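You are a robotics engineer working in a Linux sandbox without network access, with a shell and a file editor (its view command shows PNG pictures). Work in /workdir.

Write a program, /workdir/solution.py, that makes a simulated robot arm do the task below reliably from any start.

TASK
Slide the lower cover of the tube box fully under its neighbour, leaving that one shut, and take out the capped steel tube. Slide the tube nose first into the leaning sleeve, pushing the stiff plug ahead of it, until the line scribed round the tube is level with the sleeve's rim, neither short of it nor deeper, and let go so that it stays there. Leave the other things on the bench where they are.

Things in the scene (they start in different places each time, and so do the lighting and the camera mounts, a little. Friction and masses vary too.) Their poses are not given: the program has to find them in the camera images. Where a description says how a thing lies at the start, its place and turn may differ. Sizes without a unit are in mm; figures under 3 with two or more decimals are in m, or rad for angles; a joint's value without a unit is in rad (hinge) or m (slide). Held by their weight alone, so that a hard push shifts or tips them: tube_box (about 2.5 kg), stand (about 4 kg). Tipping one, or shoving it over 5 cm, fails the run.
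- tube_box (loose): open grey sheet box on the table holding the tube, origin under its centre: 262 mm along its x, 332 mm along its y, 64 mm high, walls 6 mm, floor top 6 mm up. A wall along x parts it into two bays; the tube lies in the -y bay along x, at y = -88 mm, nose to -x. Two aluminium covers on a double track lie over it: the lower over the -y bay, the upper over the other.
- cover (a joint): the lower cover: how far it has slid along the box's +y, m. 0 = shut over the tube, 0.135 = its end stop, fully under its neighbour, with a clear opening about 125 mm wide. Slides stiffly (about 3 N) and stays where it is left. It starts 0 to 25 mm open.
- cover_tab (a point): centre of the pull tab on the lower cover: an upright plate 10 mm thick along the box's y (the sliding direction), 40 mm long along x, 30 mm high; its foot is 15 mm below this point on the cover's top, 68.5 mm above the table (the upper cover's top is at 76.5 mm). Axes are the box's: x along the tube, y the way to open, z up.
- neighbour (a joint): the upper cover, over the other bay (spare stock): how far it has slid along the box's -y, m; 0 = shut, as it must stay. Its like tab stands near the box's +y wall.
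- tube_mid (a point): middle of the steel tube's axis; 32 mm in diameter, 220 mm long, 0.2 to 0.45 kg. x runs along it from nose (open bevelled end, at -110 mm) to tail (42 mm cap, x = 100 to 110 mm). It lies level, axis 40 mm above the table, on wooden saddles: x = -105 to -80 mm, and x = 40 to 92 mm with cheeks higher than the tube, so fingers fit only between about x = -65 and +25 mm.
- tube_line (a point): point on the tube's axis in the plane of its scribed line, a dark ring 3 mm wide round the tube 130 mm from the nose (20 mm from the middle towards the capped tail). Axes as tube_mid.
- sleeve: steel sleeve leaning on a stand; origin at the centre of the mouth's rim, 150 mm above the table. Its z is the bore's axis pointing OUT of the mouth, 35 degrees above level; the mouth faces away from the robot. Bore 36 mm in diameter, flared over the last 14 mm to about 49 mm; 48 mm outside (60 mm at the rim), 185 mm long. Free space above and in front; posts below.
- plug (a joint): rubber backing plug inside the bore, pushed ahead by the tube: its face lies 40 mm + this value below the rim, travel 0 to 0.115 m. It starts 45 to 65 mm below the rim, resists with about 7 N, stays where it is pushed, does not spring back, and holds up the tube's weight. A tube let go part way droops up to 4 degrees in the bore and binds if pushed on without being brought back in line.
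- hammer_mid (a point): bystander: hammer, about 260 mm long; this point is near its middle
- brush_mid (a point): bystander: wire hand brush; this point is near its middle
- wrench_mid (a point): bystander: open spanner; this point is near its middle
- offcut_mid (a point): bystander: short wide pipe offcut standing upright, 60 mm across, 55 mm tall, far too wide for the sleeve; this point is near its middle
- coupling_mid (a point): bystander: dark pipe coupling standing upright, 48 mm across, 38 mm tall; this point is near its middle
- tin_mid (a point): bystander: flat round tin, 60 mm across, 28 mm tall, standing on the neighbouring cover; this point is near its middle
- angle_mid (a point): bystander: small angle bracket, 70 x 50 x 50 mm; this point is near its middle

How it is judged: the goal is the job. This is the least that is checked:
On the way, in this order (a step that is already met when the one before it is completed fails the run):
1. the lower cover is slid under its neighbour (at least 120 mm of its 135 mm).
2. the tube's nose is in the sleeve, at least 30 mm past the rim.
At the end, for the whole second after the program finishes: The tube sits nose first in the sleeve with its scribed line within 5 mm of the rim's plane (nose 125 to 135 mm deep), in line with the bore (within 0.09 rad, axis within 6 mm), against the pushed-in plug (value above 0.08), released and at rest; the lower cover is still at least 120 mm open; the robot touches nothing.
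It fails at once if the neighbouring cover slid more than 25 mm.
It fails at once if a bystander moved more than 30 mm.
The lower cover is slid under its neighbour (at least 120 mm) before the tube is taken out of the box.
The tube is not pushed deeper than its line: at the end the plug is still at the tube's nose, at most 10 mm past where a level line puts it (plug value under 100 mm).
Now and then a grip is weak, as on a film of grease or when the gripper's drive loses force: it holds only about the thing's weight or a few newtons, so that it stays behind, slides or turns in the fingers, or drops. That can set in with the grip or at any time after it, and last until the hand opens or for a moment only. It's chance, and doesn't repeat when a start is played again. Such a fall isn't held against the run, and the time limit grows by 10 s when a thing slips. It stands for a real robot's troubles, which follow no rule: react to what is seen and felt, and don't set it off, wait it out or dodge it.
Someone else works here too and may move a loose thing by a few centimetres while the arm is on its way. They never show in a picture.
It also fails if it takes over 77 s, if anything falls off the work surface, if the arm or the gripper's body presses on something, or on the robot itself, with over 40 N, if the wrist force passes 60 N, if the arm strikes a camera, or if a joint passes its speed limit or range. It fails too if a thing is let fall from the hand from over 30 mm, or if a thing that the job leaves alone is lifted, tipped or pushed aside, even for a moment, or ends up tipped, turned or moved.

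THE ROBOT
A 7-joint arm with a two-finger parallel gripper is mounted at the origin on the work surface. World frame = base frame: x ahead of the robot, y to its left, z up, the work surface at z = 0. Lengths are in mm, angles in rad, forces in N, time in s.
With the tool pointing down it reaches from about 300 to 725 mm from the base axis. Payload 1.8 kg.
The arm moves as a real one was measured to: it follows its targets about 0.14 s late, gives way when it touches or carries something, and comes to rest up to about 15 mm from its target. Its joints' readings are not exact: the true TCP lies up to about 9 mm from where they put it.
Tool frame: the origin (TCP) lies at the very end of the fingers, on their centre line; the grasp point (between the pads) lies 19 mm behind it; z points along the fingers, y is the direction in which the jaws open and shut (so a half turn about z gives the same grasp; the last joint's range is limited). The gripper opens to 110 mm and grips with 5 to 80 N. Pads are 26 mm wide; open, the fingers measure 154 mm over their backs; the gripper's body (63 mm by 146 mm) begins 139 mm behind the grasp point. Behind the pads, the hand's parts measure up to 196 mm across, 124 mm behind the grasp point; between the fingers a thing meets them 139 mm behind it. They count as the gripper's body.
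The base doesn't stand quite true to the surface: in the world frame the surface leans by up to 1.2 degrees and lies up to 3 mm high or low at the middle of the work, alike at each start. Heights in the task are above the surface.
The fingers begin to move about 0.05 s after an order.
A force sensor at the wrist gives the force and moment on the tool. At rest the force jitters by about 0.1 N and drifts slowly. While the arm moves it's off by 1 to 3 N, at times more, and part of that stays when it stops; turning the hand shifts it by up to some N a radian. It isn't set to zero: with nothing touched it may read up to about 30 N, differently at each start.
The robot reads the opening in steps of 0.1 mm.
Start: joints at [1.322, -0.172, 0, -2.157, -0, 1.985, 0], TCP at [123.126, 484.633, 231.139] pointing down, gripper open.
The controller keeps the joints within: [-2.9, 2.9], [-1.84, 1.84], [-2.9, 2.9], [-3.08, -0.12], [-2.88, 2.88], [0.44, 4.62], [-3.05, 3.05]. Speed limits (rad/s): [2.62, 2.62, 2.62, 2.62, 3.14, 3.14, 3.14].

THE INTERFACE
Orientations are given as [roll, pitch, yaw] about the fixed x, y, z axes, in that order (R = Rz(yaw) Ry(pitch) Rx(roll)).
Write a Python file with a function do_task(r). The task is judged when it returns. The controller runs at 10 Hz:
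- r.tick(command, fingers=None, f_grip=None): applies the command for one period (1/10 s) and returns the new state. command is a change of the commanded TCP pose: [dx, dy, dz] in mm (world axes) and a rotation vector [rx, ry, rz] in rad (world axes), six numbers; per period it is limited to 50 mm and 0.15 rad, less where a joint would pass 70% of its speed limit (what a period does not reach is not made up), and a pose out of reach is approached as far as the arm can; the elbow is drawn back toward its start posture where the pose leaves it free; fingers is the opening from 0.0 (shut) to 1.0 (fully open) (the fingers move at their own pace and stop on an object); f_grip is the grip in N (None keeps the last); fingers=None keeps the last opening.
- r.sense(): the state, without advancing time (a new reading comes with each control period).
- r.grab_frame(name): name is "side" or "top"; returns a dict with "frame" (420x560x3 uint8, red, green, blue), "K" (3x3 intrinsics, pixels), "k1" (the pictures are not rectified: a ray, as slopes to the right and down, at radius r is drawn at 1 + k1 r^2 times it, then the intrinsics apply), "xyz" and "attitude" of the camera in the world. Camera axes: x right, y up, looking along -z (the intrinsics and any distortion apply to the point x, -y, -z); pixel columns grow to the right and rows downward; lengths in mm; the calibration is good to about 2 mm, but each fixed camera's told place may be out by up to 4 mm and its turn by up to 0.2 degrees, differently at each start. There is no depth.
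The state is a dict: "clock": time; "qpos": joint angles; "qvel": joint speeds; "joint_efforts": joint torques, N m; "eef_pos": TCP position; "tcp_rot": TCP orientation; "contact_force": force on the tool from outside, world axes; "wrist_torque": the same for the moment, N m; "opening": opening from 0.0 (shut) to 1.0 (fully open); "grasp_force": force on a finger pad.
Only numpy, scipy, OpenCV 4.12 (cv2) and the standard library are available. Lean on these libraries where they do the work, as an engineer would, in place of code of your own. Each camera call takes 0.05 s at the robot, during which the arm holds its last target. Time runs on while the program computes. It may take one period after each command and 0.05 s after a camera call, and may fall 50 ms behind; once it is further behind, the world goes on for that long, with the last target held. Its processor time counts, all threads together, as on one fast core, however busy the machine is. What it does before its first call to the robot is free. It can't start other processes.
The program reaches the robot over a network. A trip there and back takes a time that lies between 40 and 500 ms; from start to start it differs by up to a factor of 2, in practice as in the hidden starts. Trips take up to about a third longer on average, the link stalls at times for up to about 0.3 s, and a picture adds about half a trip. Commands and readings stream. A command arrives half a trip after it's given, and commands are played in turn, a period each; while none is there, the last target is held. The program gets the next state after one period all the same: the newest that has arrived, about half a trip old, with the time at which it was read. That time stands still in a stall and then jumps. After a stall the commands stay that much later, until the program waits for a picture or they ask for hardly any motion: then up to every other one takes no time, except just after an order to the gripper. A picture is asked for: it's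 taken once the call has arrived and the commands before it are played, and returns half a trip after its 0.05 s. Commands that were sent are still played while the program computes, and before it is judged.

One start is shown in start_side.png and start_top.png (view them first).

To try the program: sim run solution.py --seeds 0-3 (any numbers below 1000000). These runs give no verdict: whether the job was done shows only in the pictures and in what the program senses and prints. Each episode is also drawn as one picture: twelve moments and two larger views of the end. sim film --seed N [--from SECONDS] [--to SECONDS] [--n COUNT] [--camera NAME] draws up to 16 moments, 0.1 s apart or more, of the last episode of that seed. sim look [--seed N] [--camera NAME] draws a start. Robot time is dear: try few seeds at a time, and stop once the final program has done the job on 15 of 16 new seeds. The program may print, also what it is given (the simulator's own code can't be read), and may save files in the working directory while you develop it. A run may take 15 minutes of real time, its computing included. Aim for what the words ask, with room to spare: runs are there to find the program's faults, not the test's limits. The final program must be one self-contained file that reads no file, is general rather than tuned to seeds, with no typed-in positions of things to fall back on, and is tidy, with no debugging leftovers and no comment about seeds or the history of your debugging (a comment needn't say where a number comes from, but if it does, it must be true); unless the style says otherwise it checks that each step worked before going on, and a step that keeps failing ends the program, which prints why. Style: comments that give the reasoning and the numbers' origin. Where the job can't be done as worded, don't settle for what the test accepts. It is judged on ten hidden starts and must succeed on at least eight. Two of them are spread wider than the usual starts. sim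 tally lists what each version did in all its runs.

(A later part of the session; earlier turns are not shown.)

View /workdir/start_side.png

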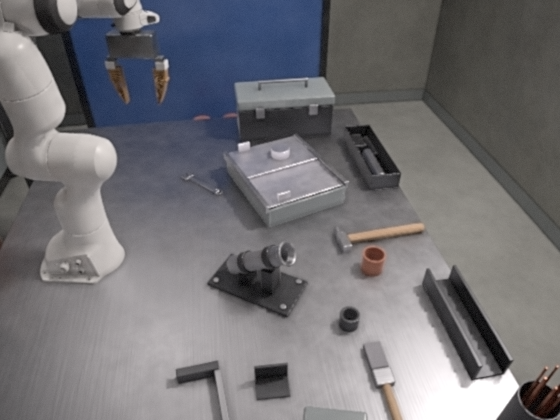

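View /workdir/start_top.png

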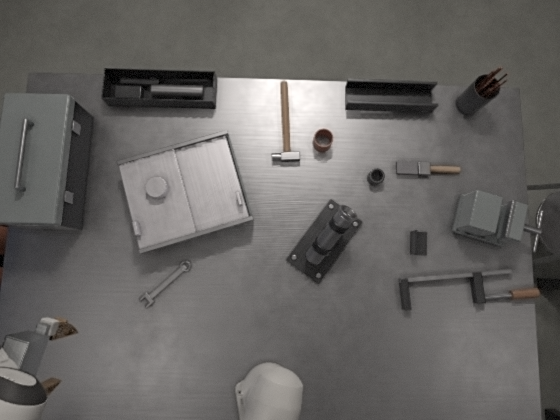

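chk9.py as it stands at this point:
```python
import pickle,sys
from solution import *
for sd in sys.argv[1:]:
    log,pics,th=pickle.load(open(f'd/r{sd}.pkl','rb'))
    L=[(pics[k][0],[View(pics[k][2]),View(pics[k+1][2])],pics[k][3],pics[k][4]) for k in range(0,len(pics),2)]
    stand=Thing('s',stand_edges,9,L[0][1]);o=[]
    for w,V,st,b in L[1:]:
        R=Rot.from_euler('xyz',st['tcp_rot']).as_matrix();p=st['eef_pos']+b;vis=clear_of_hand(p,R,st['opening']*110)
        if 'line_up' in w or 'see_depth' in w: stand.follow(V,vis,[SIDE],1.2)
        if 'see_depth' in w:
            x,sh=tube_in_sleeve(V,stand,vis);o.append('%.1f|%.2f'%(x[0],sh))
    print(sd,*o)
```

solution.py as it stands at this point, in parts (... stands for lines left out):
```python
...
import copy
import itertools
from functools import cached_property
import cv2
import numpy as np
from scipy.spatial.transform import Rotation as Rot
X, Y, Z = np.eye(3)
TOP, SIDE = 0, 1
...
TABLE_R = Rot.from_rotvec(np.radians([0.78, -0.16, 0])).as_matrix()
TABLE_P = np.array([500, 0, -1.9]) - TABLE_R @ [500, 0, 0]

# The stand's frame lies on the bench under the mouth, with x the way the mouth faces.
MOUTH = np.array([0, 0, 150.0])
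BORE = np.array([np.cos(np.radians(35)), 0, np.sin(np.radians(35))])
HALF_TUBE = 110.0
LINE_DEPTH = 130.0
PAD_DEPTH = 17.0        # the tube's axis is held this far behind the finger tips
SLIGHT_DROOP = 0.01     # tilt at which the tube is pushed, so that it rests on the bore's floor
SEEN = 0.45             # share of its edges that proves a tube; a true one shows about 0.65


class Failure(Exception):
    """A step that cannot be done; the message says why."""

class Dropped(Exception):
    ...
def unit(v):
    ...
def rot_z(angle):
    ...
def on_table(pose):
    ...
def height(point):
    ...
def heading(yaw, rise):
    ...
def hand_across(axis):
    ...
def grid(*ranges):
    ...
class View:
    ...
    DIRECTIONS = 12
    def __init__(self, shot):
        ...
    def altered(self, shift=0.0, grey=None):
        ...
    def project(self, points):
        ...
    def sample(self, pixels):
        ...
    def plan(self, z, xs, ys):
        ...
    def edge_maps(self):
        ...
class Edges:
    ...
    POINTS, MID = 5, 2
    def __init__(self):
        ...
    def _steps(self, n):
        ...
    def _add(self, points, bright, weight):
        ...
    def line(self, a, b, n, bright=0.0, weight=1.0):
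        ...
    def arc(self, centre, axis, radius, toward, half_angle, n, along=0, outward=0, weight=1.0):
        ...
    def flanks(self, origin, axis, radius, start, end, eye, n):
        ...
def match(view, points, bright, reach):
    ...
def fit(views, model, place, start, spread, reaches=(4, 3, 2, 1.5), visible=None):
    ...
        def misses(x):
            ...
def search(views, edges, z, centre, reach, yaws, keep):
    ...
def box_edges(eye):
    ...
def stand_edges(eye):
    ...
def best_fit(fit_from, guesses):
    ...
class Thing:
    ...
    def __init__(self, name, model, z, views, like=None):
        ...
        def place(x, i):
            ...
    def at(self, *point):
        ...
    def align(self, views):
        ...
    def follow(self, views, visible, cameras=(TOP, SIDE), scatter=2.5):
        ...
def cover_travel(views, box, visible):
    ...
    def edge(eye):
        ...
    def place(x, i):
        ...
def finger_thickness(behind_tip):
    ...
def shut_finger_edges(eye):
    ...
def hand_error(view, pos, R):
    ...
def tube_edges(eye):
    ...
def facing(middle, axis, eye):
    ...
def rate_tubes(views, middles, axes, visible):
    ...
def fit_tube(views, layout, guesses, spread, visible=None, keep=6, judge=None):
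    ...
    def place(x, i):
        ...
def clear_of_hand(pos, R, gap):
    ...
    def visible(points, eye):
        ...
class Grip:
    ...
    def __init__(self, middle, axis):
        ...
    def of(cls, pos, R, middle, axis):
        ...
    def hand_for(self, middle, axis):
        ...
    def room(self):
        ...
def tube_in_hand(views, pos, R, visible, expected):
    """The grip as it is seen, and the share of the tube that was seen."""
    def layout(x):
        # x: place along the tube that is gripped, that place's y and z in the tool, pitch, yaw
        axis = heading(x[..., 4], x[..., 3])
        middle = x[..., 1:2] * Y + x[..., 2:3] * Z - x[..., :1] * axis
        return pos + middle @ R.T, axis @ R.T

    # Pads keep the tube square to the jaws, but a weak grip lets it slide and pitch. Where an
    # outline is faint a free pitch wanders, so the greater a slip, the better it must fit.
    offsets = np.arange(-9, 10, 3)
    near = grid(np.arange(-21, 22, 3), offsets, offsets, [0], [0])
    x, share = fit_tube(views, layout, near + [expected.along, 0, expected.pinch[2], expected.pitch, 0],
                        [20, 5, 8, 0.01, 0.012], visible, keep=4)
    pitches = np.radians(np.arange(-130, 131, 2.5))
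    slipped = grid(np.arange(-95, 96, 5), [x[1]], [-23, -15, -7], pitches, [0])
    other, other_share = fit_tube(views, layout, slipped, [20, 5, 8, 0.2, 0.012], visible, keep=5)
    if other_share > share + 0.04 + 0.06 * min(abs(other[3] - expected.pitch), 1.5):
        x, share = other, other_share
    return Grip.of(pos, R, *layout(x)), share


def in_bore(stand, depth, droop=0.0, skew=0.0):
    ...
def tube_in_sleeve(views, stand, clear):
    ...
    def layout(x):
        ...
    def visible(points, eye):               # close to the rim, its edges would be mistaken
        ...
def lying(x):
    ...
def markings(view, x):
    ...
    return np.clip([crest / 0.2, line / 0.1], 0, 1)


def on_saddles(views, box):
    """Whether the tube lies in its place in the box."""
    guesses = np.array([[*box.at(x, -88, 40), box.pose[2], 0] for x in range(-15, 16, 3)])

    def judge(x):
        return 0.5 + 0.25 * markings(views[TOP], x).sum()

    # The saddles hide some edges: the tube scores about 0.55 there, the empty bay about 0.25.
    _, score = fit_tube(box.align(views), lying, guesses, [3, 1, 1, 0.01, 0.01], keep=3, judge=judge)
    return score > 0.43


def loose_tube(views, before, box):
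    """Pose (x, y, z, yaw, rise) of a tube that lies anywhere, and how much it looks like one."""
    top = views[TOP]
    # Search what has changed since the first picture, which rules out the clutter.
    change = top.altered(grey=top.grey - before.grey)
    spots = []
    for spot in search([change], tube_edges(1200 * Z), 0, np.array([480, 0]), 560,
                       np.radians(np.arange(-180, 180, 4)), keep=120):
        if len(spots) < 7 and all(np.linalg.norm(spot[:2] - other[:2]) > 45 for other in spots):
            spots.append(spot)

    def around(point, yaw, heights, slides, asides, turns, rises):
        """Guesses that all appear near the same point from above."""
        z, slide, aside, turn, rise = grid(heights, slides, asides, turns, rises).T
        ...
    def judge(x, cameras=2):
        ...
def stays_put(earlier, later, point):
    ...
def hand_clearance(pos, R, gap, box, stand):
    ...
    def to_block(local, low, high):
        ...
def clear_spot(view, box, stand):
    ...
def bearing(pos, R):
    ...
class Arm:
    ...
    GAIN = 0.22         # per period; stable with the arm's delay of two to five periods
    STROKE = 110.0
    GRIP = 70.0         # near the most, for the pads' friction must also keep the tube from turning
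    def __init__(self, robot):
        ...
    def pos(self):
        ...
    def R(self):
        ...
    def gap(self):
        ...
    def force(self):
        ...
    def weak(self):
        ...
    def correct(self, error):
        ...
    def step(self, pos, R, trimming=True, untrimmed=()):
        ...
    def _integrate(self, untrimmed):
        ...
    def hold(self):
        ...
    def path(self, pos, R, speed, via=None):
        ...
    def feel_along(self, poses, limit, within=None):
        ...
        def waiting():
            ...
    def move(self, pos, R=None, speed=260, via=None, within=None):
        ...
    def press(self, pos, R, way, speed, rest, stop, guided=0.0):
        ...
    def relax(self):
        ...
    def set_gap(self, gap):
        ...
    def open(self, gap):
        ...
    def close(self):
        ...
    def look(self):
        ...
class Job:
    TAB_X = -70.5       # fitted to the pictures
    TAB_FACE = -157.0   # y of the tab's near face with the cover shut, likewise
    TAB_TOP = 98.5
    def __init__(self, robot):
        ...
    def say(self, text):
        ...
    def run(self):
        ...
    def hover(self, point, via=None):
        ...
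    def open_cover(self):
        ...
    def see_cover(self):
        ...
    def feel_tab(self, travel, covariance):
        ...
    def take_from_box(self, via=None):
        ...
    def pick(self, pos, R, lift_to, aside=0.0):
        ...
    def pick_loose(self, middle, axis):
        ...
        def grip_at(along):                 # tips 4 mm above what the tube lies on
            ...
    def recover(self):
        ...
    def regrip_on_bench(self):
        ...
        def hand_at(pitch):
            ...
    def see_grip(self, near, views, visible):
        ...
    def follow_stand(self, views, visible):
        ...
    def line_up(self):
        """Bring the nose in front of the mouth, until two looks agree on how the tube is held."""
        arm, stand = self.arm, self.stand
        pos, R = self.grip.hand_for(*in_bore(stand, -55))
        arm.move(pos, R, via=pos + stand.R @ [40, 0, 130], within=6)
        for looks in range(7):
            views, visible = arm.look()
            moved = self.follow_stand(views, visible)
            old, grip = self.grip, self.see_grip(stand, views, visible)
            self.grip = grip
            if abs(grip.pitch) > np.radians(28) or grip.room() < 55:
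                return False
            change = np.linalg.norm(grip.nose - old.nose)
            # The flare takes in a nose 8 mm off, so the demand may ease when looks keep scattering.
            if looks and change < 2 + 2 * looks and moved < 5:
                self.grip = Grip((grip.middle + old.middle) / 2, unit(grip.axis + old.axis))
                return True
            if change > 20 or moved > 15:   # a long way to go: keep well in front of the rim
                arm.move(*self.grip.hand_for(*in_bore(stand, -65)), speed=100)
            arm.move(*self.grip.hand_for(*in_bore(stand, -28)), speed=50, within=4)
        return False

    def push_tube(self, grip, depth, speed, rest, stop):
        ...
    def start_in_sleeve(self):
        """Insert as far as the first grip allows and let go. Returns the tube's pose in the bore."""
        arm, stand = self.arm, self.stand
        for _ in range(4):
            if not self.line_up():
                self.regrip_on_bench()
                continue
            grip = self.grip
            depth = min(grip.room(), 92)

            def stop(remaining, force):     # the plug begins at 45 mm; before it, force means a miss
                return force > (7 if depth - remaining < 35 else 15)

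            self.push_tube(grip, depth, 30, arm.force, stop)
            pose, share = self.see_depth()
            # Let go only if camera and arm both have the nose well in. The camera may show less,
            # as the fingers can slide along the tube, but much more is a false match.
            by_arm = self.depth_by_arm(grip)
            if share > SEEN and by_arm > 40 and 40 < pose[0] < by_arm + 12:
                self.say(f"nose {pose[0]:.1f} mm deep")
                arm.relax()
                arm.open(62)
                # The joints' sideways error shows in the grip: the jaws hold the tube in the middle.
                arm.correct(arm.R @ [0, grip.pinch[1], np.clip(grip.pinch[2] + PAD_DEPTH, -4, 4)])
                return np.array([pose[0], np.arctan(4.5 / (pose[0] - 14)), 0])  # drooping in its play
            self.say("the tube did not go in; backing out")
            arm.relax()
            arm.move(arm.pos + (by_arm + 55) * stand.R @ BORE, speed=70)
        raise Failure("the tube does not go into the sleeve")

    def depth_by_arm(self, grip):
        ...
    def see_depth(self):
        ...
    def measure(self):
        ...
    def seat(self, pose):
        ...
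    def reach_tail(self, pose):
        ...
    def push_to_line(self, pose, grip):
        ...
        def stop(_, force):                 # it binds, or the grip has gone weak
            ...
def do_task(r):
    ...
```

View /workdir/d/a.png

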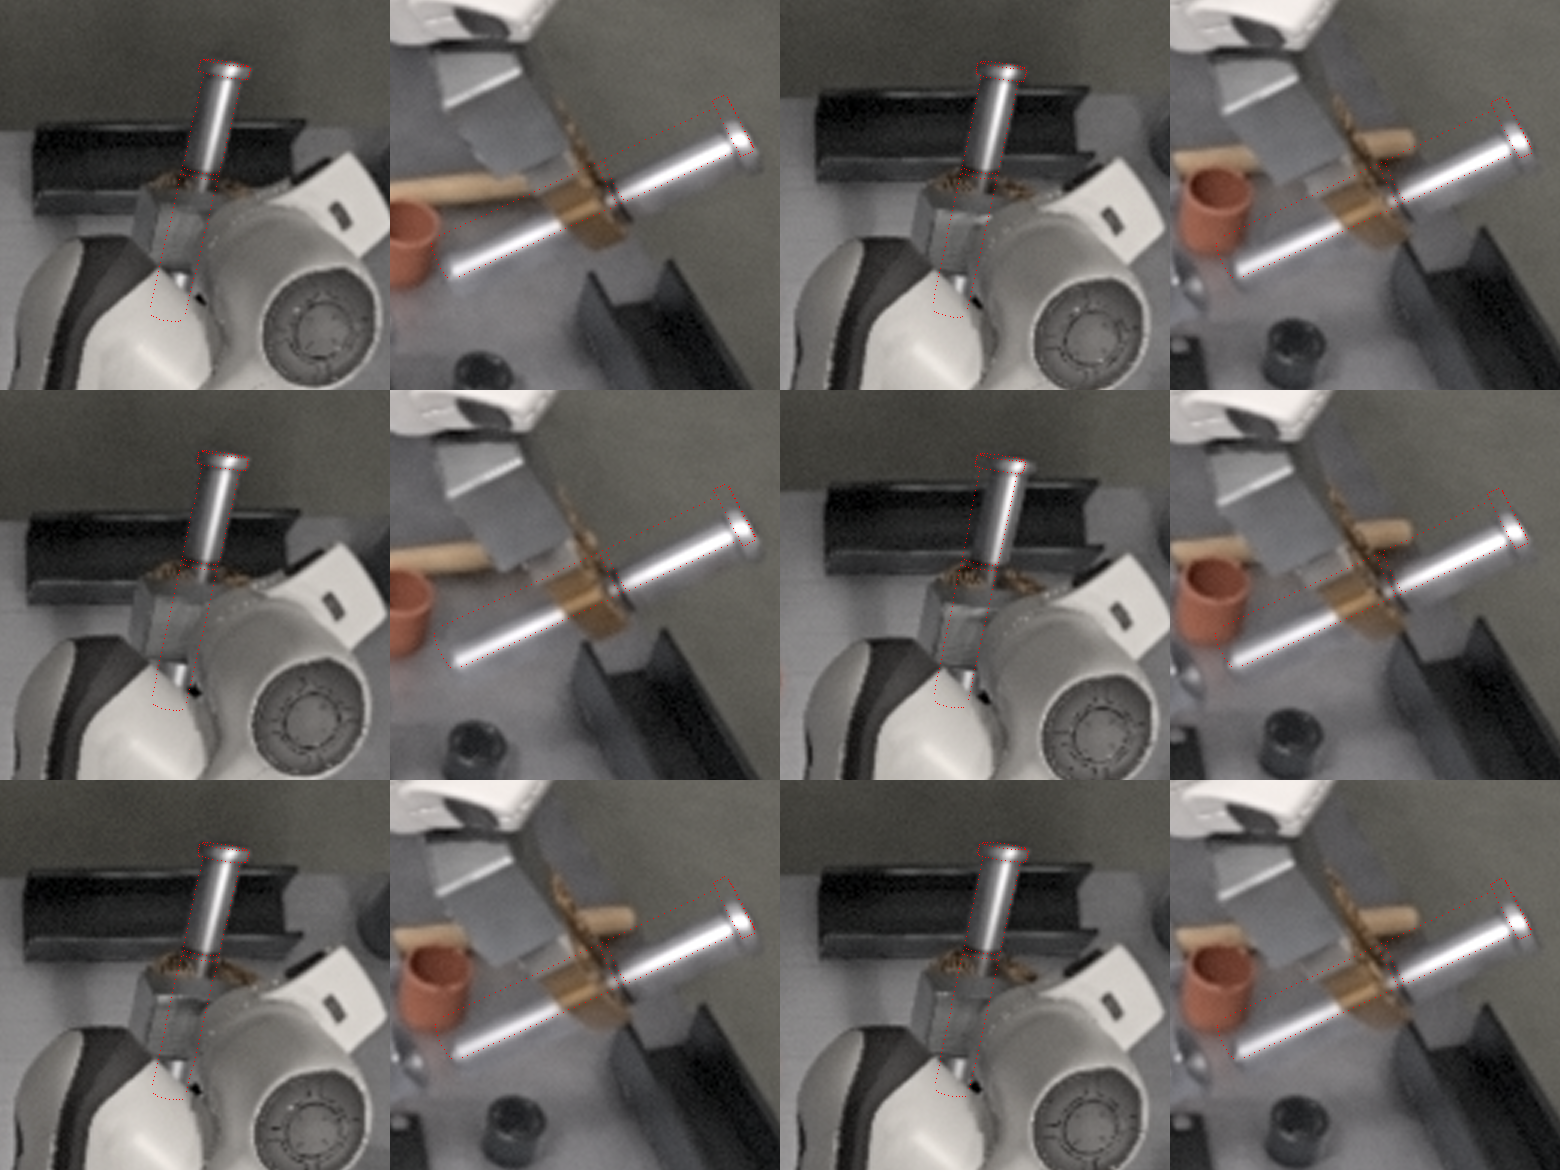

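```bash
cd /workdir && cat > chk10.py <<'E'
import pickle,sys
from solution import *
import os
np.set_printoptions(precision=1,suppress=True,linewidth=220)
ims=[];D={}
for sd in sys.argv[1:]:
    log,pics,th=pickle.load(open(f'd/r{sd}.pkl','rb'))
    L=[(pics[k][0],[View(pics[k][2]),View(pics[k+1][2])],pics[k][3],pics[k][4]) for k in range(0,len(pics),2)]
    stand=Thing('s',stand_edges,9,L[0][1]);g=Grip(np.array([-6,0,-PAD_DEPTH]),X);D[sd]=[]
    for w,V,st,b in L[1:]:
        if 'line_up' not in w: continue
        R=Rot.from_euler('xyz',st['tcp_rot']).as_matrix();p=st['eef_pos']+b;vis=clear_of_hand(p,R,st['opening']*110)
        stand.follow(V,vis,[SIDE],1.2);A=stand.align(V)
        g,sh=tube_in_hand(A,p,R,vis,g);D[sd].append((A,p,R,st['opening']*110,g.middle,g.axis))
    if sd=='109': g=Grip(np.array([-6.3,-1.5,-18]),X)
    m,a=p+R@g.middle,R@g.axis;row=[]
    for v in A:
        strip=grid(np.arange(-125,126),np.arange(-35,36),[0]).reshape(71,-1,3)
        P=np.exp(v.sample(v.project(strip@facing(m,a,v.pos).T+m)))-12
        pr=np.median(P[:,160:215],1)
        im=cv2.cvtColor(np.clip(P,0,255).astype('uint8'),cv2.COLOR_GRAY2BGR);im[[19,51],::6]=(0,0,255)
        pl=np.zeros((71,130,3),'uint8');pl[[19,35,51]]=(0,0,120);cv2.polylines(pl,[np.c_[pr/2,np.arange(71)].astype('int32')],0,(255,255,255))
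        row+= [im,pl]
    row=np.hstack(row);cv2.putText(row,sd,(2,12),0,.45,(0,255,255));ims.append(row)
pickle.dump(D,open('d/hand.pkl','wb'))
if len(ims)%2: ims.append(0*ims[0])
cv2.imwrite('d/a.png',np.hstack([np.vstack(ims[::2]),np.vstack(ims[1::2])]))
E
OMP_NUM_THREADS=1 python3 chk10.py 0 2 3 4 5 7 8 9 10 11 12 13 14 15 16 17 22a 23a 24a 25b 27a 28a 29d 30a 31a 104 109
```

View /workdir/d/a.png

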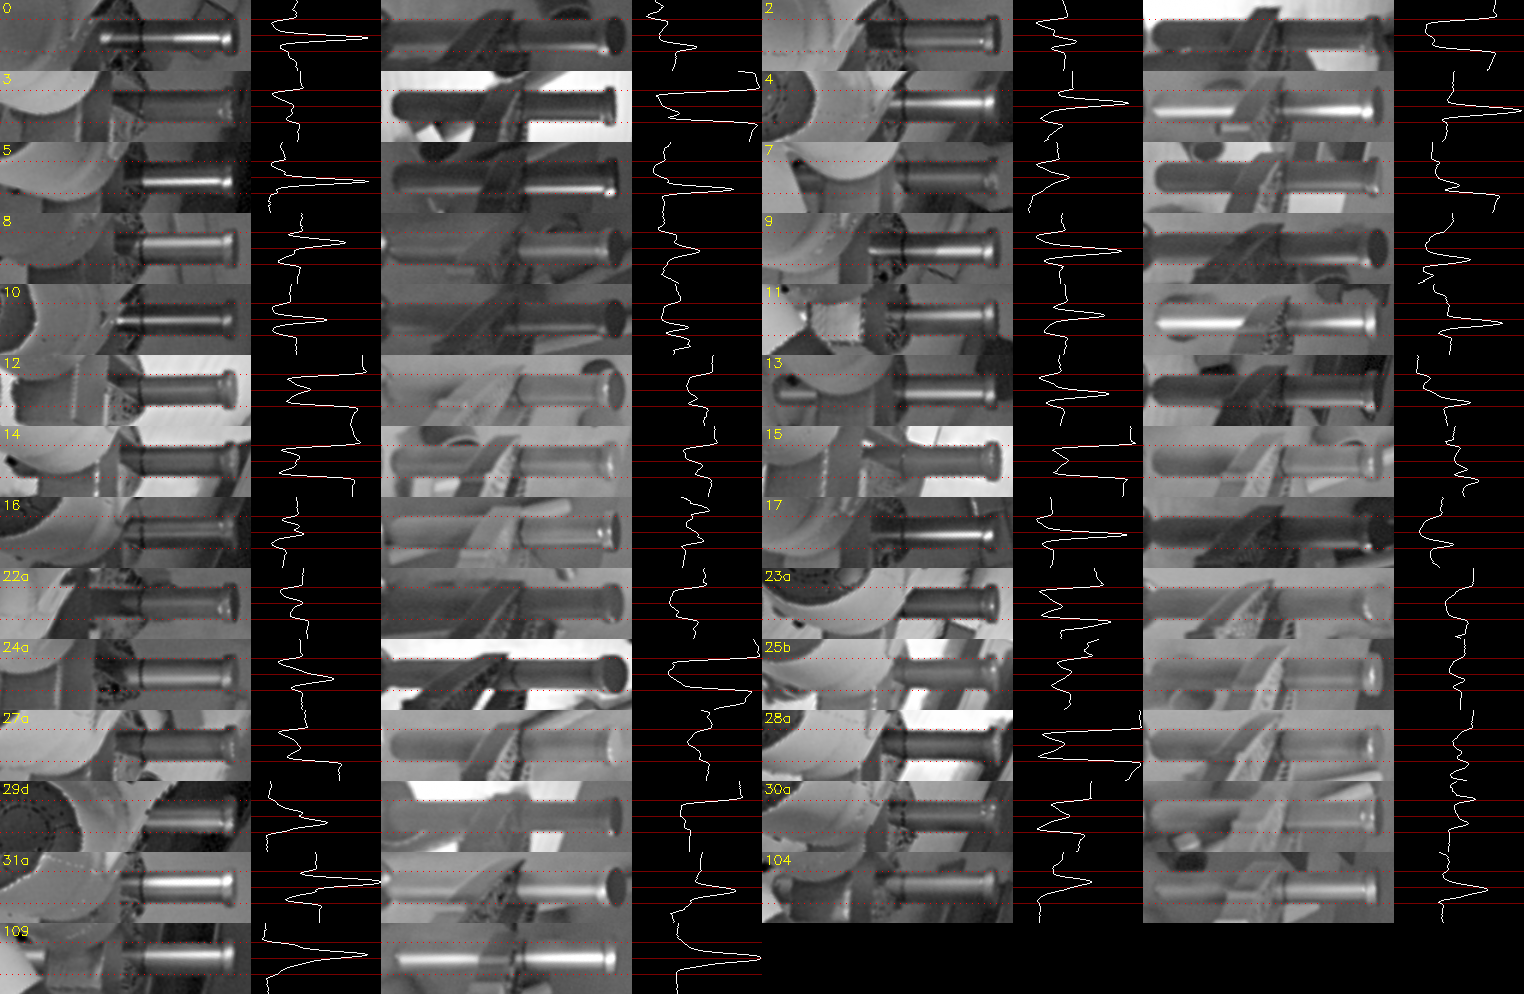

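```bash
cd /workdir && cat > chk11.py <<'E'
import pickle,sys
from solution import *
np.set_printoptions(precision=2,suppress=True,linewidth=220)
D=pickle.load(open('d/hand.pkl','rb'))
for sd in sys.argv[1:]:
  for A,p,R,gap,m,a in D[sd][:3]:
    vis=clear_of_hand(p,R,gap);g=Grip(m,a)
    def place(x,i):
        ax=heading(x[4],x[3]);mid=p+R@(x[1]*Y+x[2]*Z-x[0]*ax);return facing(mid,R@ax,A[i].pos),mid
    o=[]
    for z in range(-29,-4,4):
        b=max((fit(A,tube_edges,place,[g.along,y,z,0,0],[20,3,3,.01,.012],(3,2,1.5),vis) for y in(-3,0,3)),key=lambda f:f[1])
        o.append('(%.0f %.0f|%.2f)'%(b[0][1],b[0][2],b[1]))
    print(sd,*o)
E
OMP_NUM_THREADS=1 python3 chk11.py 109 104 4 11 31a 8 25b 28a 30a 27a
```

```text
109 (-5 -30|0.57) (-5 -30|0.57) (-1 -17|0.54) (-1 -17|0.55) (-1 -14|0.53) (2 -4|0.56) (1 -3|0.57)
109 (-5 -31|0.50) (-6 -30|0.50) (-1 -17|0.51) (7 -17|0.51) (1 -9|0.52) (1 -5|0.54) (1 -4|0.53)
109 (-5 -30|0.57) (-5 -30|0.57) (-1 -18|0.54) (-1 -16|0.55) (1 -9|0.55) (1 -7|0.57) (1 -3|0.57)
104 (-3 -29|0.53) (-3 -29|0.52) (1 -14|0.55) (0 -14|0.58) (-0 -12|0.57) (1 -7|0.51) (1 -7|0.51)
104 (-3 -29|0.59) (1 -16|0.61) (0 -14|0.64) (-0 -14|0.64) (0 -13|0.64) (-5 -8|0.62) (1 -7|0.59)
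4 (3 -34|0.59) (4 -20|0.52) (4 -16|0.63) (4 -16|0.64) (4 -15|0.63) (3 -14|0.62) (4 -7|0.59)
4 (3 -34|0.62) (2 -34|0.60) (4 -16|0.69) (3 -15|0.69) (3 -15|0.69) (3 -14|0.68) (4 -7|0.59)
11 (-8 -30|0.52) (3 -19|0.50) (-3 -13|0.59) (-3 -13|0.60) (-4 -12|0.60) (-4 -12|0.60) (-1 -2|0.53)
11 (-9 -29|0.61) (-6 -19|0.55) (-3 -13|0.63) (-4 -12|0.64) (-4 -12|0.66) (-4 -11|0.64) (-2 -2|0.60)
31a (0 -35|0.55) (2 -18|0.65) (2 -18|0.65) (2 -18|0.65) (2 -17|0.64) (3 -9|0.56) (3 -9|0.57)
31a (-0 -34|0.56) (2 -19|0.68) (2 -18|0.68) (2 -18|0.69) (2 -17|0.68) (2 -9|0.56) (2 -8|0.55)
8 (-1 -30|0.60) (-2 -29|0.59) (2 -15|0.68) (2 -14|0.68) (1 -14|0.69) (1 -13|0.67) (2 -3|0.60)
8 (-1 -30|0.58) (-1 -30|0.59) (2 -15|0.71) (1 -14|0.73) (1 -13|0.73) (1 -13|0.71) (0 -13|0.67)
25b (-1 -26|0.54) (1 -17|0.69) (-0 -16|0.71) (-0 -15|0.71) (0 -15|0.71) (-1 -14|0.71) (-2 -13|0.69)
25b (-1 -26|0.51) (0 -17|0.62) (-0 -16|0.64) (-1 -16|0.64) (-1 -15|0.64) (-1 -15|0.64) (0 -8|0.55)
28a (-3 -27|0.48) (-2 -20|0.63) (-2 -19|0.67) (-2 -19|0.67) (-3 -19|0.67) (-1 -11|0.57) (-0 -4|0.53)
28a (-0 -21|0.63) (-1 -20|0.68) (-2 -20|0.67) (-2 -19|0.68) (-3 -19|0.68) (-2 -12|0.53) (-1 -5|0.47)
30a (0 -26|0.65) (-0 -26|0.65) (-0 -22|0.60) (0 -20|0.62) (-0 -20|0.61) (0 -13|0.54) (-4 -9|0.47)
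30a (-0 -26|0.68) (-1 -26|0.68) (-1 -24|0.65) (-0 -21|0.62) (-1 -19|0.61) (2 -6|0.54) (1 -6|0.53)
27a (-4 -29|0.54) (-3 -21|0.53) (-2 -11|0.66) (-2 -11|0.68) (-2 -10|0.68) (-2 -10|0.68) (-2 -10|0.68)
27a (-4 -29|0.42) (-3 -21|0.49) (-2 -11|0.65) (-2 -11|0.66) (-2 -11|0.67) (-2 -11|0.67) (-2 -10|0.69)
```

```bash
cd /workdir && python3 - <<'E'
exec(open('ed.py').read())
a=s.index("    # Pads keep the tube square to the jaws, but");b=s.index("    return Grip.of(pos, R, *layout(x)), share")
s=s[:a]+'''    def judge(x):
        # In some light the outline is faint, and the edges of the tube's shine fit as well, some
        # 13 mm off. The pick puts the axis within about 5 mm of its place, so favour that.
        return 0.75 + 0.25 * np.exp(-(x[1] ** 2 + (x[2] - USUAL_PINCH) ** 2) / 9 ** 2)

    # Pads keep the tube square to the jaws, but a weak grip lets it slide and pitch. A free
    # pitch wanders on a faint outline, so the greater a slip, the better it must fit.
    offsets = np.arange(-6, 7, 3)
    near = grid(np.arange(-21, 22, 3), offsets, offsets, [0], [0])
    x, share = fit_tube(views, layout, near + [expected.along, 0, USUAL_PINCH, expected.pitch, 0],
                        [20, 3, 3, 0.01, 0.012], visible, keep=5, judge=judge)
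    pitches = np.radians(np.arange(-130, 131, 2.5))
    slipped = grid(np.arange(-95, 96, 5), [x[1]], [-23, -15, -7], pitches, [0])
    other, other_share = fit_tube(views, layout, slipped, [20, 3, 4, 0.2, 0.012], visible, 5, judge)
    if other_share > share + 0.04 + 0.06 * min(abs(other[3] - expected.pitch), 1.5):
        x, share = other, other_share
'''+s[b:]
rep('''SLIGHT_DROOP =''','''USUAL_PINCH = -15.0     # its z in the tool frame, midway between a pick in the box and on the bench
SLIGHT_DROOP =''')
rep('''        arm, stand = self.arm, self.stand
        for _ in range(4):
            if not self.line_up():''','''        arm, stand = self.arm, self.stand
        misses = 0
        for _ in range(4):
            if not self.line_up():''')
rep('''            grip = self.grip
''','''            # The tube's height is what is seen least well: if it met the rim, try above and below.
            shift = (0, 7, -7, 0)[misses] * np.sign(USUAL_PINCH - self.grip.pinch[2])
            grip = Grip(self.grip.middle + shift * Z, self.grip.axis)
''')
rep('''            self.say("the tube did not go in; backing out")
''','''            self.say("the tube did not go in; backing out")
            misses += int(by_arm < 20)
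''')
save()
E
OMP_NUM_THREADS=1 python3 chk8.py 0 2 3 4 5 7 8 9 12 13 14 15 16 17 10 11 22a 23a 24a 25b 27a 28a 29d 30a 31a 104 109
```

```text
0 20.6 [-114.4    1.5  -14.6] 3.2 [  4.4   2.1 -14.5   0.    0.3] 0.8 [  4.4   2.4 -14.9   0.2   0.1] 0.81
0 23.6 [-114.6    1.7  -15.5] 1.0 [  4.6   2.1 -15.    0.3   0.2] 0.78 [  4.5   2.5 -15.3   0.5   0. ] 0.78
2 20.0 [-119.1    0.4  -18.2] 3.3 [  9.1   0.4 -18.5  -0.1   0. ] 0.78 [  9.    0.4 -18.5  -0.2   0.1] 0.78
2 23.6 [-119.2   -1.1  -18.4] 1.5 [  9.2  -0.4 -18.4  -0.    0.3] 0.77 [  9.    0.3 -19.1   0.2   0. ] 0.77
3 20.6 [-122.3    0.   -13.9] 7.0 [ 12.3  -0.6 -13.6   0.2  -0.3] 0.72 [ 12.3  -0.6 -13.6   0.6  -0.4] 0.72
3 23.5 [-122.     0.4  -15. ] 1.2 [ 12.   -0.8 -14.3   0.3  -0.6] 0.75 [ 12.1  -0.8 -14.    0.6  -0.6] 0.75
4 21.9 [-119.5    4.   -15.3] 5.6 [  9.5   4.2 -15.5  -0.1   0.1] 0.61 [  9.5   4.  -15.4  -0.3   0.2] 0.61
4 23.8 [-119.7    3.4  -14.7] 0.9 [  9.7   3.7 -15.2  -0.2   0.1] 0.66 [  9.5   3.5 -14.7  -0.8   0.2] 0.66
5 21.1 [-125.5   -0.6  -14.9] 9.7 [ 15.5  -0.7 -14.9   0.   -0.1] 0.68 [ 15.5  -0.4 -15.1   0.1  -0.1] 0.68
5 22.9 [-125.6   -0.2  -16. ] 1.2 [ 15.6  -0.5 -15.6   0.2  -0.2] 0.77 [ 15.8  -0.8 -15.2   0.4  -0.2] 0.76
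7 22.7 [-119.5   -3.1  -14.3] 5.4 [  9.5  -2.5 -14.1   0.1   0.3] 0.67 [  9.4  -2.6 -14.1   0.2   0.2] 0.67
7 24.6 [-120.1   -3.6  -14.4] 0.8 [ 10.1  -2.9 -14.2   0.1   0.3] 0.66 [ 10.2  -2.9 -14.2   0.2   0.3] 0.67
8 22.4 [-117.9    1.7  -14.2] 3.8 [  7.9   1.5 -14.2  -0.   -0.1] 0.68 [  8.    1.4 -14.    0.   -0.1] 0.67
8 25.4 [-118.1    0.1  -13.8] 1.6 [  8.1   0.7 -13.8  -0.    0.3] 0.73 [  8.3   1.2 -14.    0.2  -0. ] 0.71
9 21.4 [-117.9   -1.2  -13.8] 3.9 [  7.9  -0.7 -13.3   0.2   0.2] 0.8 [  8.   -0.7 -13.2   0.3   0.2] 0.8
9 24.2 [-117.9    0.1  -15. ] 1.8 [  7.9  -0.3 -14.2   0.4  -0.2] 0.81 [  8.   -0.5 -14.    0.4  -0.1] 0.81
12 21.0 [-118.8   -1.4  -17.6] 3.2 [  8.8  -1.  -17.1   0.2   0.2] 0.65 [  8.8  -0.6 -17.5   0.6  -0. ] 0.63
12 23.9 [-119.1   -1.3  -17.4] 0.4 [  9.1  -1.1 -16.9   0.3   0.1] 0.66 [  9.2  -0.6 -18.1   1.6  -0.2] 0.66
13 22.6 [-124.2    1.9  -14.3] 8.9 [ 14.2   3.1 -13.2   0.5   0.6] 0.7 [ 14.3   3.6 -13.7   1.    0.3] 0.7
13 27.1 [-123.9    1.8  -14.7] 0.6 [ 13.9   2.8 -13.5   0.6   0.5] 0.67 [ 13.7   3.2 -14.    0.7   0.5] 0.66
14 20.8 [-116.7   -0.1  -13.3] 3.8 [  6.7   0.4 -13.3   0.    0.2] 0.65 [  6.6   0.9 -13.9   0.2   0. ] 0.66
14 22.7 [-116.5    1.5  -13.6] 1.6 [  6.5   0.8 -13.6   0.   -0.3] 0.74 [  6.5   0.9 -13.8   0.   -0.4] 0.74
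15 23.5 [-121.1   -0.4  -18.1] 5.2 [ 11.1  -0.3 -17.6   0.3   0. ] 0.84 [ 11.1  -0.3 -17.6   0.4  -0. ] 0.84
15 26.5 [-121.3   -1.2  -17.7] 1.0 [ 11.3  -0.8 -17.2   0.2   0.2] 0.76 [ 11.2  -0.5 -17.6   0.3   0.1] 0.77
16 20.8 [-117.5    2.6  -15.8] 3.2 [  7.5   1.9 -15.6   0.1  -0.3] 0.67 [  8.4   1.4 -12.5   1.5  -0. ] 0.67
16 24.1 [-117.9    2.   -15.1] 1.0 [  7.9   1.2 -15.    0.   -0.4] 0.76 [  7.9   1.1 -14.9   0.   -0.3] 0.77
17 20.4 [-119.3   -0.2  -17.4] 3.4 [  9.3  -0.2 -17.3   0.1   0. ] 0.76 [  9.4  -0.2 -17.1   0.2   0. ] 0.76
17 23.3 [-119.6   -2.1  -16.4] 2.2 [  9.6  -0.8 -16.6  -0.1   0.6] 0.78 [  9.5  -0.4 -17.   -0.1   0.4] 0.77
10 20.2 [-118.5    2.2  -17.3] 3.4 [  8.5   2.  -17.1   0.1  -0.1] 0.73 [  8.6   1.5 -16.7  -0.    0. ] 0.74
10 22.7 [-118.3    1.9  -17.6] 0.5 [  8.3   1.7 -17.5   0.   -0.1] 0.78 [  8.3   1.8 -17.4   0.   -0.1] 0.78
11 20.7 [-122.7   -3.6  -12.6] 8.8 [ 12.7  -3.7 -12.1   0.3  -0.1] 0.56 [ 12.9  -3.8 -11.8   0.6  -0.1] 0.57
11 22.7 [-122.5   -3.5  -12.9] 0.4 [ 12.5  -3.8 -12.    0.4  -0.1] 0.62 [ 12.5  -4.  -11.9   0.4  -0.1] 0.61
22a 20.9 [-120.9    0.7  -16.3] 5.0 [ 10.9   0.9 -15.7   0.3   0.1] 0.71 [ 11.3   0.5 -15.3   0.3   0.3] 0.7
22a 41.8 [-119.7    1.   -28.1] 11.9 [  8.3   0.8 -18.6   0.4  -0.1] 0.57 [ 10.6   0.9 -13.6   6.9  -0. ] 0.73
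22a 44.4 [-119.9    0.9  -29.3] 1.2 [ 10.8   0.8 -14.8   6.9  -0. ] 0.69 [ 11.    0.5 -13.6   6.2   0.1] 0.7
23a 43.5 [-114.7    0.1    6.6] 23.6 [  9.   -0.4 -16.3  -0.1   0.4] 0.48 [  6.6  -0.3 -14.3 -10.3  -0.2] 0.72
23a 47.0 [-113.7   -0.9    8.1] 2.1 [  5.7  -0.9 -12.9 -10.5   0. ] 0.68 [  4.    0.2 -13.5  -9.8  -0.6] 0.66
24a 36.2 [-110.9   -2.1  -12.1] 7.3 [  0.9  -2.1 -11.7   0.2   0. ] 0.75 [  1.   -2.1 -11.6   0.3   0. ] 0.75
24a 38.9 [-111.1   -1.6  -13.5] 1.4 [  1.1  -2.  -12.4   0.6  -0.2] 0.76 [  1.4  -2.2 -12.1   0.7  -0.1] 0.76
25b 22.4 [-124.1   -1.5  -14.4] 8.6 [ 14.1  -0.8 -14.5  -0.1   0.3] 0.7 [ 14.   -0.2 -15.1  -0.    0.2] 0.71
25b 24.5 [-124.3   -1.7  -14.9] 0.6 [ 14.3  -1.  -14.8   0.    0.3] 0.64 [ 14.2  -0.5 -15.6   0.4   0.1] 0.64
27a 38.5 [-121.4   -3.2  -10.1] 9.3 [ 11.4  -2.3 -10.3  -0.1   0.4] 0.62 [  9.7  -1.9 -10.7   0.3  -0.1] 0.64
27a 41.0 [-120.1   -1.8  -11.1] 2.2 [ 10.1  -1.7 -10.9   0.1   0. ] 0.65 [ 10.4  -1.9 -10.7   0.2   0. ] 0.65
28a 37.4 [-120.4   -1.6  -20.3] 5.7 [ 10.4  -2.  -19.2   0.5  -0.2] 0.64 [ 10.5  -1.7 -18.7   2.   -0.6] 0.67
28a 39.6 [-120.5   -0.3  -22.2] 2.3 [ 10.6  -1.5 -19.9   1.1  -0.5] 0.65 [ 10.9  -1.8 -19.5   1.5  -0.8] 0.67
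29d 21.7 [-79.1   2.1 -20. ] 37.1 [-18.2   6.9 -12.7   0.2  -0.1] 0.35 [-30.6   1.9 -13.3   4.9  -0.2] 0.69
29d 26.4 [-76.   -2.5 -21.2] 5.7 [-33.8  -2.4 -15.    4.7   0. ] 0.66 [-34.   -2.5 -14.6   4.3   0.2] 0.66
29d 32.0 [-77.8   5.  -20. ] 7.8 [-32.    5.  -13.7   4.6   0. ] 0.44 [-33.3   3.7 -22.   -0.    0. ] 0.44
29d 39.8 [-119.2   -1.    -6.8] 43.9 [ -9.6  -1.  -12.4   4.4   0.1] 0.26 [ 9.3 -0.7 -9.3 -1.2  0.1] 0.64
29d 41.7 [-118.9    1.2   -9.2] 3.3 [  8.9   0.7 -11.1  -0.9  -0.2] 0.64 [  9.3   0.  -10.4  -0.7  -0.2] 0.63
30a 35.8 [-124.2    0.2  -21.7] 9.5 [ 14.2   0.  -21.1   0.3  -0.1] 0.54 [ 14.5   0.3 -22.9   2.3  -0.4] 0.58
30a 37.8 [-127.4   -1.6  -18.2] 5.0 [ 17.4  -0.6 -18.    0.1   0.4] 0.55 [ 16.6  -0.2 -21.9   2.1   0. ] 0.59
31a 34.4 [-119.6    2.1  -17.9] 4.3 [  9.6   2.  -17.5   0.2  -0. ] 0.62 [  9.7   2.1 -17.3   0.5  -0. ] 0.62
31a 37.4 [-120.     2.   -18.3] 0.6 [ 10.    1.7 -17.8   0.2  -0.1] 0.65 [ 10.1   1.8 -17.7   0.2  -0.1] 0.66
104 19.7 [-117.8   -0.4  -13.9] 3.6 [  7.8   0.  -12.9   0.5   0.2] 0.57 [ 7.7  1.4 -7.6  1.5 -0.2] 0.46
104 21.9 [-116.6    0.2  -14.8] 1.5 [  6.7   0.1 -13.7   0.5  -0. ] 0.64 [  6.7   0.1 -13.6   0.5  -0. ] 0.65
109 21.5 [-117.2   -0.1  -17.3] 1.3 [  6.8   0.8 -10.5   0.1  -0.2] 0.5 [  7.3   0.2 -12.5   2.3   0.1] 0.54
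109 23.6 [-117.6    0.3  -17.6] 0.6 [  7.7   0.1 -12.6   2.5  -0.1] 0.52 [ 6.9  0.6 -7.9 -1.1 -0.7] 0.45
109 30.7 [-117.6   -0.7  -16.4] 1.6 [  7.7  -0.3 -11.4   2.4   0.2] 0.53 [  5.6  -0.8 -11.1  -4.2  -0.5] 0.53
109 32.5 [-117.6    0.2  -18.8] 2.6 [  7.7   0.3 -13.4   2.6   0. ] 0.52 [  7.2  -0.7 -17.8   2.1  -0.4] 0.5
109 34.0 [-117.4   -0.6  -21.8] 3.1 [  7.5  -0.4 -16.3   2.7   0.1] 0.55 [  7.7  -0.1 -14.4   2.7   0.1] 0.55
109 36.8 [-118.1   -0.1  -18.3] 3.6 [  8.2  -0.  -12.6   2.8   0. ] 0.55 [ 7.3  0.9 -6.8 -1.  -0.3] 0.49
109 44.5 [-117.5   -0.6  -22. ] 3.8 [  7.6  -0.5 -16.    2.9   0.1] 0.51 [  6.8  -1.2 -14.7  -0.3  -0.1] 0.54
109 46.5 [-117.8    0.3  -20.9] 1.5 [  8.    0.1 -14.5   3.1  -0.1] 0.54 [ 6.8  0.5 -7.9 -1.4 -0.5] 0.5
109 53.8 [-117.8    0.   -19.2] 1.7 [  7.9  -0.  -13.    3.   -0. ] 0.54 [ 7.   0.4 -8.2 -1.5 -0.5] 0.5
109 55.6 [-117.9   -0.5  -21.3] 2.1 [  8.1  -0.2 -14.5   3.3   0.1] 0.56 [ 6.9  0.8 -7.7 -1.2 -0.5] 0.52
```

```bash
cd /workdir && python3 - <<'E'
exec(open('ed.py').read())
rep('''    offsets = np.arange(-6, 7, 3)
    near = grid(np.arange(-21, 22, 3), offsets, offsets, [0], [0])
    x, share = fit_tube(views, layout, near + [expected.along, 0, USUAL_PINCH, expected.pitch, 0],
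                        [20, 3, 3, 0.01, 0.012], visible, keep=5, judge=judge)
''','''    fits = []
    for z in (USUAL_PINCH - 3, USUAL_PINCH + 2):
        near = grid(expected.along + np.arange(-21, 22, 3), np.arange(-6, 7, 3), [z], [expected.pitch], [0])
        fits.append(fit_tube(views, layout, near, [20, 3, 3, 0.01, 0.012], visible, 3, judge))
    x, share = max(fits, key=lambda f: f[1])
''')
rep('''        near = grid(expected.along + np.arange(-21, 22, 3), np.arange(-6, 7, 3), [z], [expected.pitch], [0])
''','''        near = grid(alongs, np.arange(-6, 7, 3), [z], [expected.pitch], [0])
''')
rep('''    fits = []
    for z in (USUAL''','''    alongs, fits = expected.along + np.arange(-21, 22, 3), []
    for z in (USUAL''')
rep("share + 0.04 + 0.06 * min","share + 0.08 + 0.04 * min")
save()
E
OMP_NUM_THREADS=1 python3 chk8.py 0 2 3 4 5 7 8 9 12 13 14 15 16 17 10 11 22a 23a 24a 25b 27a 28a 29d 30a 31a 104 109
```

```text
0 20.6 [-114.3    2.1  -14.9] 3.4 [  4.2   2.6 -15.1   0.1   0.1] 0.8 [  4.3   2.4 -14.7   0.1   0.2] 0.81
0 23.6 [-114.4    2.4  -16.1] 1.3 [  4.4   2.5 -15.4   0.4   0. ] 0.77 [  4.6   2.4 -15.1   0.3   0.1] 0.77
2 20.0 [-119.1    0.2  -18. ] 3.3 [  9.1   0.5 -18.7  -0.1  -0. ] 0.78 [  9.1   0.3 -18.4  -0.2   0.1] 0.78
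2 23.6 [-119.    -0.5  -18.7] 1.0 [  8.9   0.3 -19.1   0.1   0.1] 0.77 [  9.   -0.  -18.7   0.    0.2] 0.77
3 20.6 [-122.4    0.2  -13.1] 7.4 [ 12.2  -0.5 -14.1   0.2  -0.3] 0.71 [ 12.4  -0.5 -13.    0.1  -0.3] 0.71
3 23.5 [-122.2    0.2  -14.8] 1.6 [ 12.2  -0.8 -14.3   0.2  -0.5] 0.73 [ 12.3  -1.1 -13.7   0.2  -0.3] 0.73
4 21.9 [-119.4    4.5  -15.8] 5.8 [  9.4   4.5 -16.   -0.1   0. ] 0.59 [ 12.3  -4.3 -10.4   0.1  -0.1] 0.52
4 23.8 [-119.7    3.2  -14.5] 1.8 [  9.6   3.8 -15.6  -0.2   0.1] 0.66 [  9.7   3.6 -15.   -0.2   0.2] 0.66
5 21.1 [-125.5    0.3  -15.6] 9.6 [ 15.5  -0.  -15.6   0.   -0.2] 0.69 [ 15.4  -0.8 -14.7  -0.   -0.1] 0.68
5 22.9 [-125.6   -0.2  -16.1] 0.7 [ 15.6  -0.5 -15.6   0.2  -0.2] 0.77 [ 15.7  -1.2 -14.8   0.2  -0. ] 0.76
7 22.7 [-119.4   -2.8  -14.5] 5.1 [  9.4  -2.4 -14.3   0.1   0.2] 0.67 [  9.6  -2.8 -13.9   0.    0.4] 0.67
7 24.6 [-120.5   -3.2  -14.8] 1.2 [ 10.5  -2.8 -14.5   0.1   0.2] 0.68 [ 10.6  -3.1 -14.1   0.    0.3] 0.68
8 22.4 [-118.     1.3  -13.9] 3.9 [  7.8   1.7 -14.5   0.   -0.2] 0.68 [  8.    1.3 -13.7   0.1   0. ] 0.69
8 25.4 [-118.2    0.1  -13.9] 1.2 [  8.2   0.7 -13.9   0.    0.3] 0.73 [  8.3   1.3 -14.    0.2  -0.1] 0.71
9 21.4 [-117.8   -0.9  -13.9] 3.7 [  7.8  -0.5 -13.5   0.3   0.2] 0.8 [  7.8  -0.5 -13.3   0.3   0.2] 0.81
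9 24.2 [-117.9    0.2  -15. ] 1.6 [  7.9  -0.3 -14.2   0.4  -0.2] 0.81 [  8.   -0.7 -13.8   0.3  -0. ] 0.81
12 21.0 [-118.8   -1.6  -17.4] 3.2 [  8.7  -0.7 -17.5   0.3   0.1] 0.63 [  8.8  -1.  -17.    0.2   0.3] 0.65
12 23.9 [-118.8    0.1  -18.5] 2.0 [  8.8  -0.4 -17.6   0.5  -0.2] 0.66 [  9.   -1.1 -16.9   0.3   0.1] 0.66
13 22.6 [-124.2    2.1  -14.5] 8.8 [ 13.5   4.  -14.3   0.5   0.4] 0.69 [ 14.2   3.3 -13.4   0.5   0.5] 0.7
13 27.1 [-123.7    2.5  -15.8] 1.4 [ 13.7   3.4 -14.4   0.6   0.4] 0.66 [ 13.7   3.1 -13.9   0.6   0.5] 0.66
14 20.8 [-117.7    0.4  -13.4] 4.0 [  7.7   1.3 -14.4  -0.1   0.1] 0.63 [  7.7   0.8 -13.8  -0.2   0.2] 0.64
14 22.7 [-116.5    1.3  -13.4] 1.5 [  6.2   1.2 -14.1  -0.   -0.4] 0.72 [  6.5   0.8 -13.6  -0.1  -0.3] 0.74
15 23.5 [-121.1   -0.4  -18.1] 5.2 [ 11.1  -0.3 -17.6   0.3   0. ] 0.84 [ 11.1  -0.5 -17.3   0.2   0.1] 0.84
15 26.5 [-121.3   -0.8  -18.1] 0.5 [ 11.2  -0.4 -17.7   0.3   0. ] 0.76 [ 11.3  -0.5 -17.5   0.3   0.1] 0.77
16 20.8 [-117.7    2.2  -15.6] 3.1 [  7.7   1.5 -15.5   0.   -0.4] 0.68 [  7.8   1.  -13.9   0.3  -0. ] 0.66
16 24.1 [-117.9    1.5  -14.7] 1.2 [  7.8   1.3 -15.2  -0.   -0.4] 0.76 [  7.9   0.9 -14.7   0.   -0.3] 0.77
17 20.4 [-119.3   -0.2  -17.4] 3.4 [  9.3  -0.2 -17.3   0.1   0. ] 0.76 [  9.4  -0.3 -17.    0.1   0.1] 0.76
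17 23.3 [-119.7   -1.4  -16.7] 1.5 [  9.7   0.3 -17.6   0.2  -0. ] 0.77 [  9.7  -0.5 -16.7   0.    0.5] 0.77
10 20.2 [-118.6    1.3  -16.4] 2.9 [  8.7   1.5 -16.7   0.   -0. ] 0.73 [  8.6   1.4 -16.5  -0.    0.1] 0.75
10 22.7 [-118.4    1.4  -17.1] 0.8 [  8.4   1.5 -17.2  -0.    0. ] 0.79 [  8.4   1.6 -17.2  -0.   -0. ] 0.78
11 20.7 [-122.6   -3.1  -13.3] 8.2 [ 12.6  -3.4 -12.7   0.3  -0.1] 0.57 [ 12.7  -3.7 -12.2   0.2  -0.1] 0.57
11 22.7 [-122.4   -3.5  -13.1] 0.5 [ 12.4  -3.8 -12.3   0.4  -0.2] 0.6 [ 12.5  -4.1 -11.6   0.4   0. ] 0.59
22a 20.9 [-121.4   -1.1  -15.4] 5.7 [ 11.4   0.  -15.1   0.1   0.5] 0.7 [ 11.4   0.3 -15.    0.1   0.4] 0.7
22a 41.8 [-119.6    1.   -28.7] 13.6 [  8.5   1.  -17.    0.3  -0.2] 0.57 [  9.2   0.2 -14.5   0.4   0.3] 0.57
22a 44.4 [-120.3    0.6  -27.6] 1.4 [ 10.8   0.8 -14.9   7.   -0. ] 0.69 [ 11.2   0.5 -13.7   6.6  -0. ] 0.7
23a 43.5 [-114.8    0.1    6.6] 23.6 [  8.9   0.2 -17.3  -0.1  -0. ] 0.47 [  9.   -0.1 -16.5   0.    0.2] 0.47
23a 47.0 [-113.4    0.3    7.3] 1.6 [  5.2  -0.2 -13.5 -10.3  -0.2] 0.65 [  5.3  -0.2 -13.3 -10.3  -0.3] 0.65
24a 36.2 [-110.9   -1.8  -12.3] 7.2 [  0.9  -1.9 -11.8   0.3  -0.1] 0.76 [  1.   -2.2 -11.4   0.1   0.1] 0.75
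24a 38.9 [-111.2   -1.9  -13. ] 0.9 [  1.2  -2.2 -12.1   0.5  -0.2] 0.76 [  1.2  -2.2 -12.    0.5  -0.1] 0.76
25b 22.4 [-124.    -0.7  -14.9] 8.3 [ 14.    0.4 -15.7   0.2  -0.1] 0.7 [ 14.   -0.3 -14.9  -0.    0.2] 0.71
25b 24.5 [-124.3   -1.6  -15.2] 0.9 [ 14.1  -0.4 -15.7   0.2   0.2] 0.64 [ 14.3  -0.9 -15.    0.1   0.3] 0.64
27a 38.5 [-121.8   -3.3  -10. ] 9.7 [ -2.    6.9 -16.7   0.1   0.3] 0.48 [ 11.8  -2.4 -10.3  -0.2   0.4] 0.62
27a 41.0 [-120.8   -2.5  -10.5] 1.4 [ 10.7  -1.9 -10.9  -0.1   0.1] 0.62 [ 10.8  -2.  -10.6  -0.1   0.2] 0.62
28a 37.4 [-120.8   -3.6  -18.9] 6.2 [ 11.   -2.3 -18.9   0.4   0.1] 0.62 [ 10.8  -3.  -18.3   0.3   0.3] 0.62
28a 39.6 [-120.4   -2.3  -20.4] 2.0 [ 10.7  -2.4 -19.2   0.8  -0.2] 0.64 [ 10.4  -2.5 -18.9   0.7  -0.1] 0.66
29d 21.7 [-79.1   2.1 -19.9] 37.1 [  4.1   6.2 -13.6   0.2   0. ] 0.28 [-18.3   6.5 -12.1   0.1  -0.1] 0.35
29d 26.4 [-76.4  -3.3 -20.6] 6.0 [-34.4  -1.4 -16.2   4.8  -0.1] 0.63 [-33.3  -3.  -14.3   4.7   0.2] 0.63
29d 32.0 [-78.6   2.5 -27.5] 9.3 [-31.2   2.7 -21.5   4.4   0.1] 0.46 [-31.9   5.2 -14.4   4.6  -0.2] 0.46
29d 39.8 [-119.1   -1.    -6.9] 45.6 [-10.1  -0.6 -18.    4.3   0.1] 0.27 [ -7.6  -0.1 -13.2   4.1  -0.1] 0.22
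29d 41.7 [-118.9    1.    -9. ] 3.0 [  8.8   0.9 -11.4  -0.9  -0.3] 0.63 [  9.    0.6 -11.   -0.9  -0.2] 0.64
30a 35.8 [-124.4    0.9  -20.7] 9.2 [ 14.4   0.4 -20.4   0.1  -0.3] 0.56 [ 16.1  -5.8 -15.8   0.1  -0.1] 0.52
30a 37.8 [-126.    -0.8  -21.5] 2.5 [ 16.   -0.6 -20.7   0.4   0.1] 0.58 [ 17.4   0.4 -13.6   0.2   0. ] 0.51
31a 34.4 [-119.7    1.8  -17.5] 4.2 [  9.6   2.  -17.5   0.2  -0. ] 0.62 [  9.7   1.9 -17.    0.3   0. ] 0.63
31a 37.4 [-120.     2.1  -18.4] 0.9 [ 10.    1.7 -17.9   0.2  -0.2] 0.66 [ 11.1  -1.  -16.2   0.2  -0.4] 0.54
104 19.7 [-117.5   -0.6  -13.6] 3.8 [ 17.3   2.4 -16.2   0.3  -0. ] 0.43 [  7.5  -0.3 -12.5   0.5   0.2] 0.56
104 21.9 [-116.8    0.4  -14.6] 1.6 [  5.4   4.9 -18.5   0.5  -0.1] 0.46 [  6.8   0.3 -13.5   0.6  -0. ] 0.64
109 21.5 [-116.7   -0.2  -15.6] 1.5 [  6.7  -0.4 -15.2   0.2  -0.1] 0.54 [ 6.6  1.2 -9.2 -0.3 -0.5] 0.48
109 23.6 [-117.2   -1.   -16.9] 1.6 [  7.2  -1.4 -15.7   0.6  -0.2] 0.49 [ 7.2  1.2 -9.   0.1 -0.9] 0.46
109 30.7 [-116.9   -2.3  -19.7] 3.1 [  6.9  -2.2 -18.5   0.6   0.1] 0.51 [ 7.3  0.8 -9.9  0.7 -0.3] 0.49
109 32.5 [-117.    -0.1  -18.1] 2.8 [  7.   -0.6 -16.3   0.9  -0.3] 0.51 [  7.4  -0.4 -12.5   0.9   0.1] 0.48
109 34.0 [-117.3   -0.3  -15.9] 2.2 [  7.1  -1.9 -19.1   1.1   0. ] 0.52 [  7.3  -0.4 -13.8   1.   -0. ] 0.53
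109 36.8 [-117.8    0.4  -16.5] 1.0 [  7.8   0.3 -13.4   1.5  -0.1] 0.52 [  8.    0.  -11.3   1.4   0.1] 0.52
109 44.5 [-117.5    0.8  -15.2] 1.4 [  7.1   5.6 -17.4   1.7   0.1] 0.45 [  7.5   0.6 -11.7   1.7  -0.1] 0.5
109 46.5 [-117.5   -1.2  -21.2] 6.4 [  7.6  -1.5 -17.4   1.9  -0.1] 0.52 [  7.9  -0.2 -12.3   1.9  -0. ] 0.52
109 53.8 [-117.6    0.5  -15.3] 6.2 [  7.4  -1.7 -19.9   1.9  -0.2] 0.51 [  7.7   0.3 -11.4   1.9  -0.1] 0.53
109 55.6 [-117.6   -0.9  -20.4] 5.3 [  7.7  -0.8 -15.9   2.2   0.1] 0.53 [ 8.   2.5 -5.7  1.7 -0.6] 0.46
```

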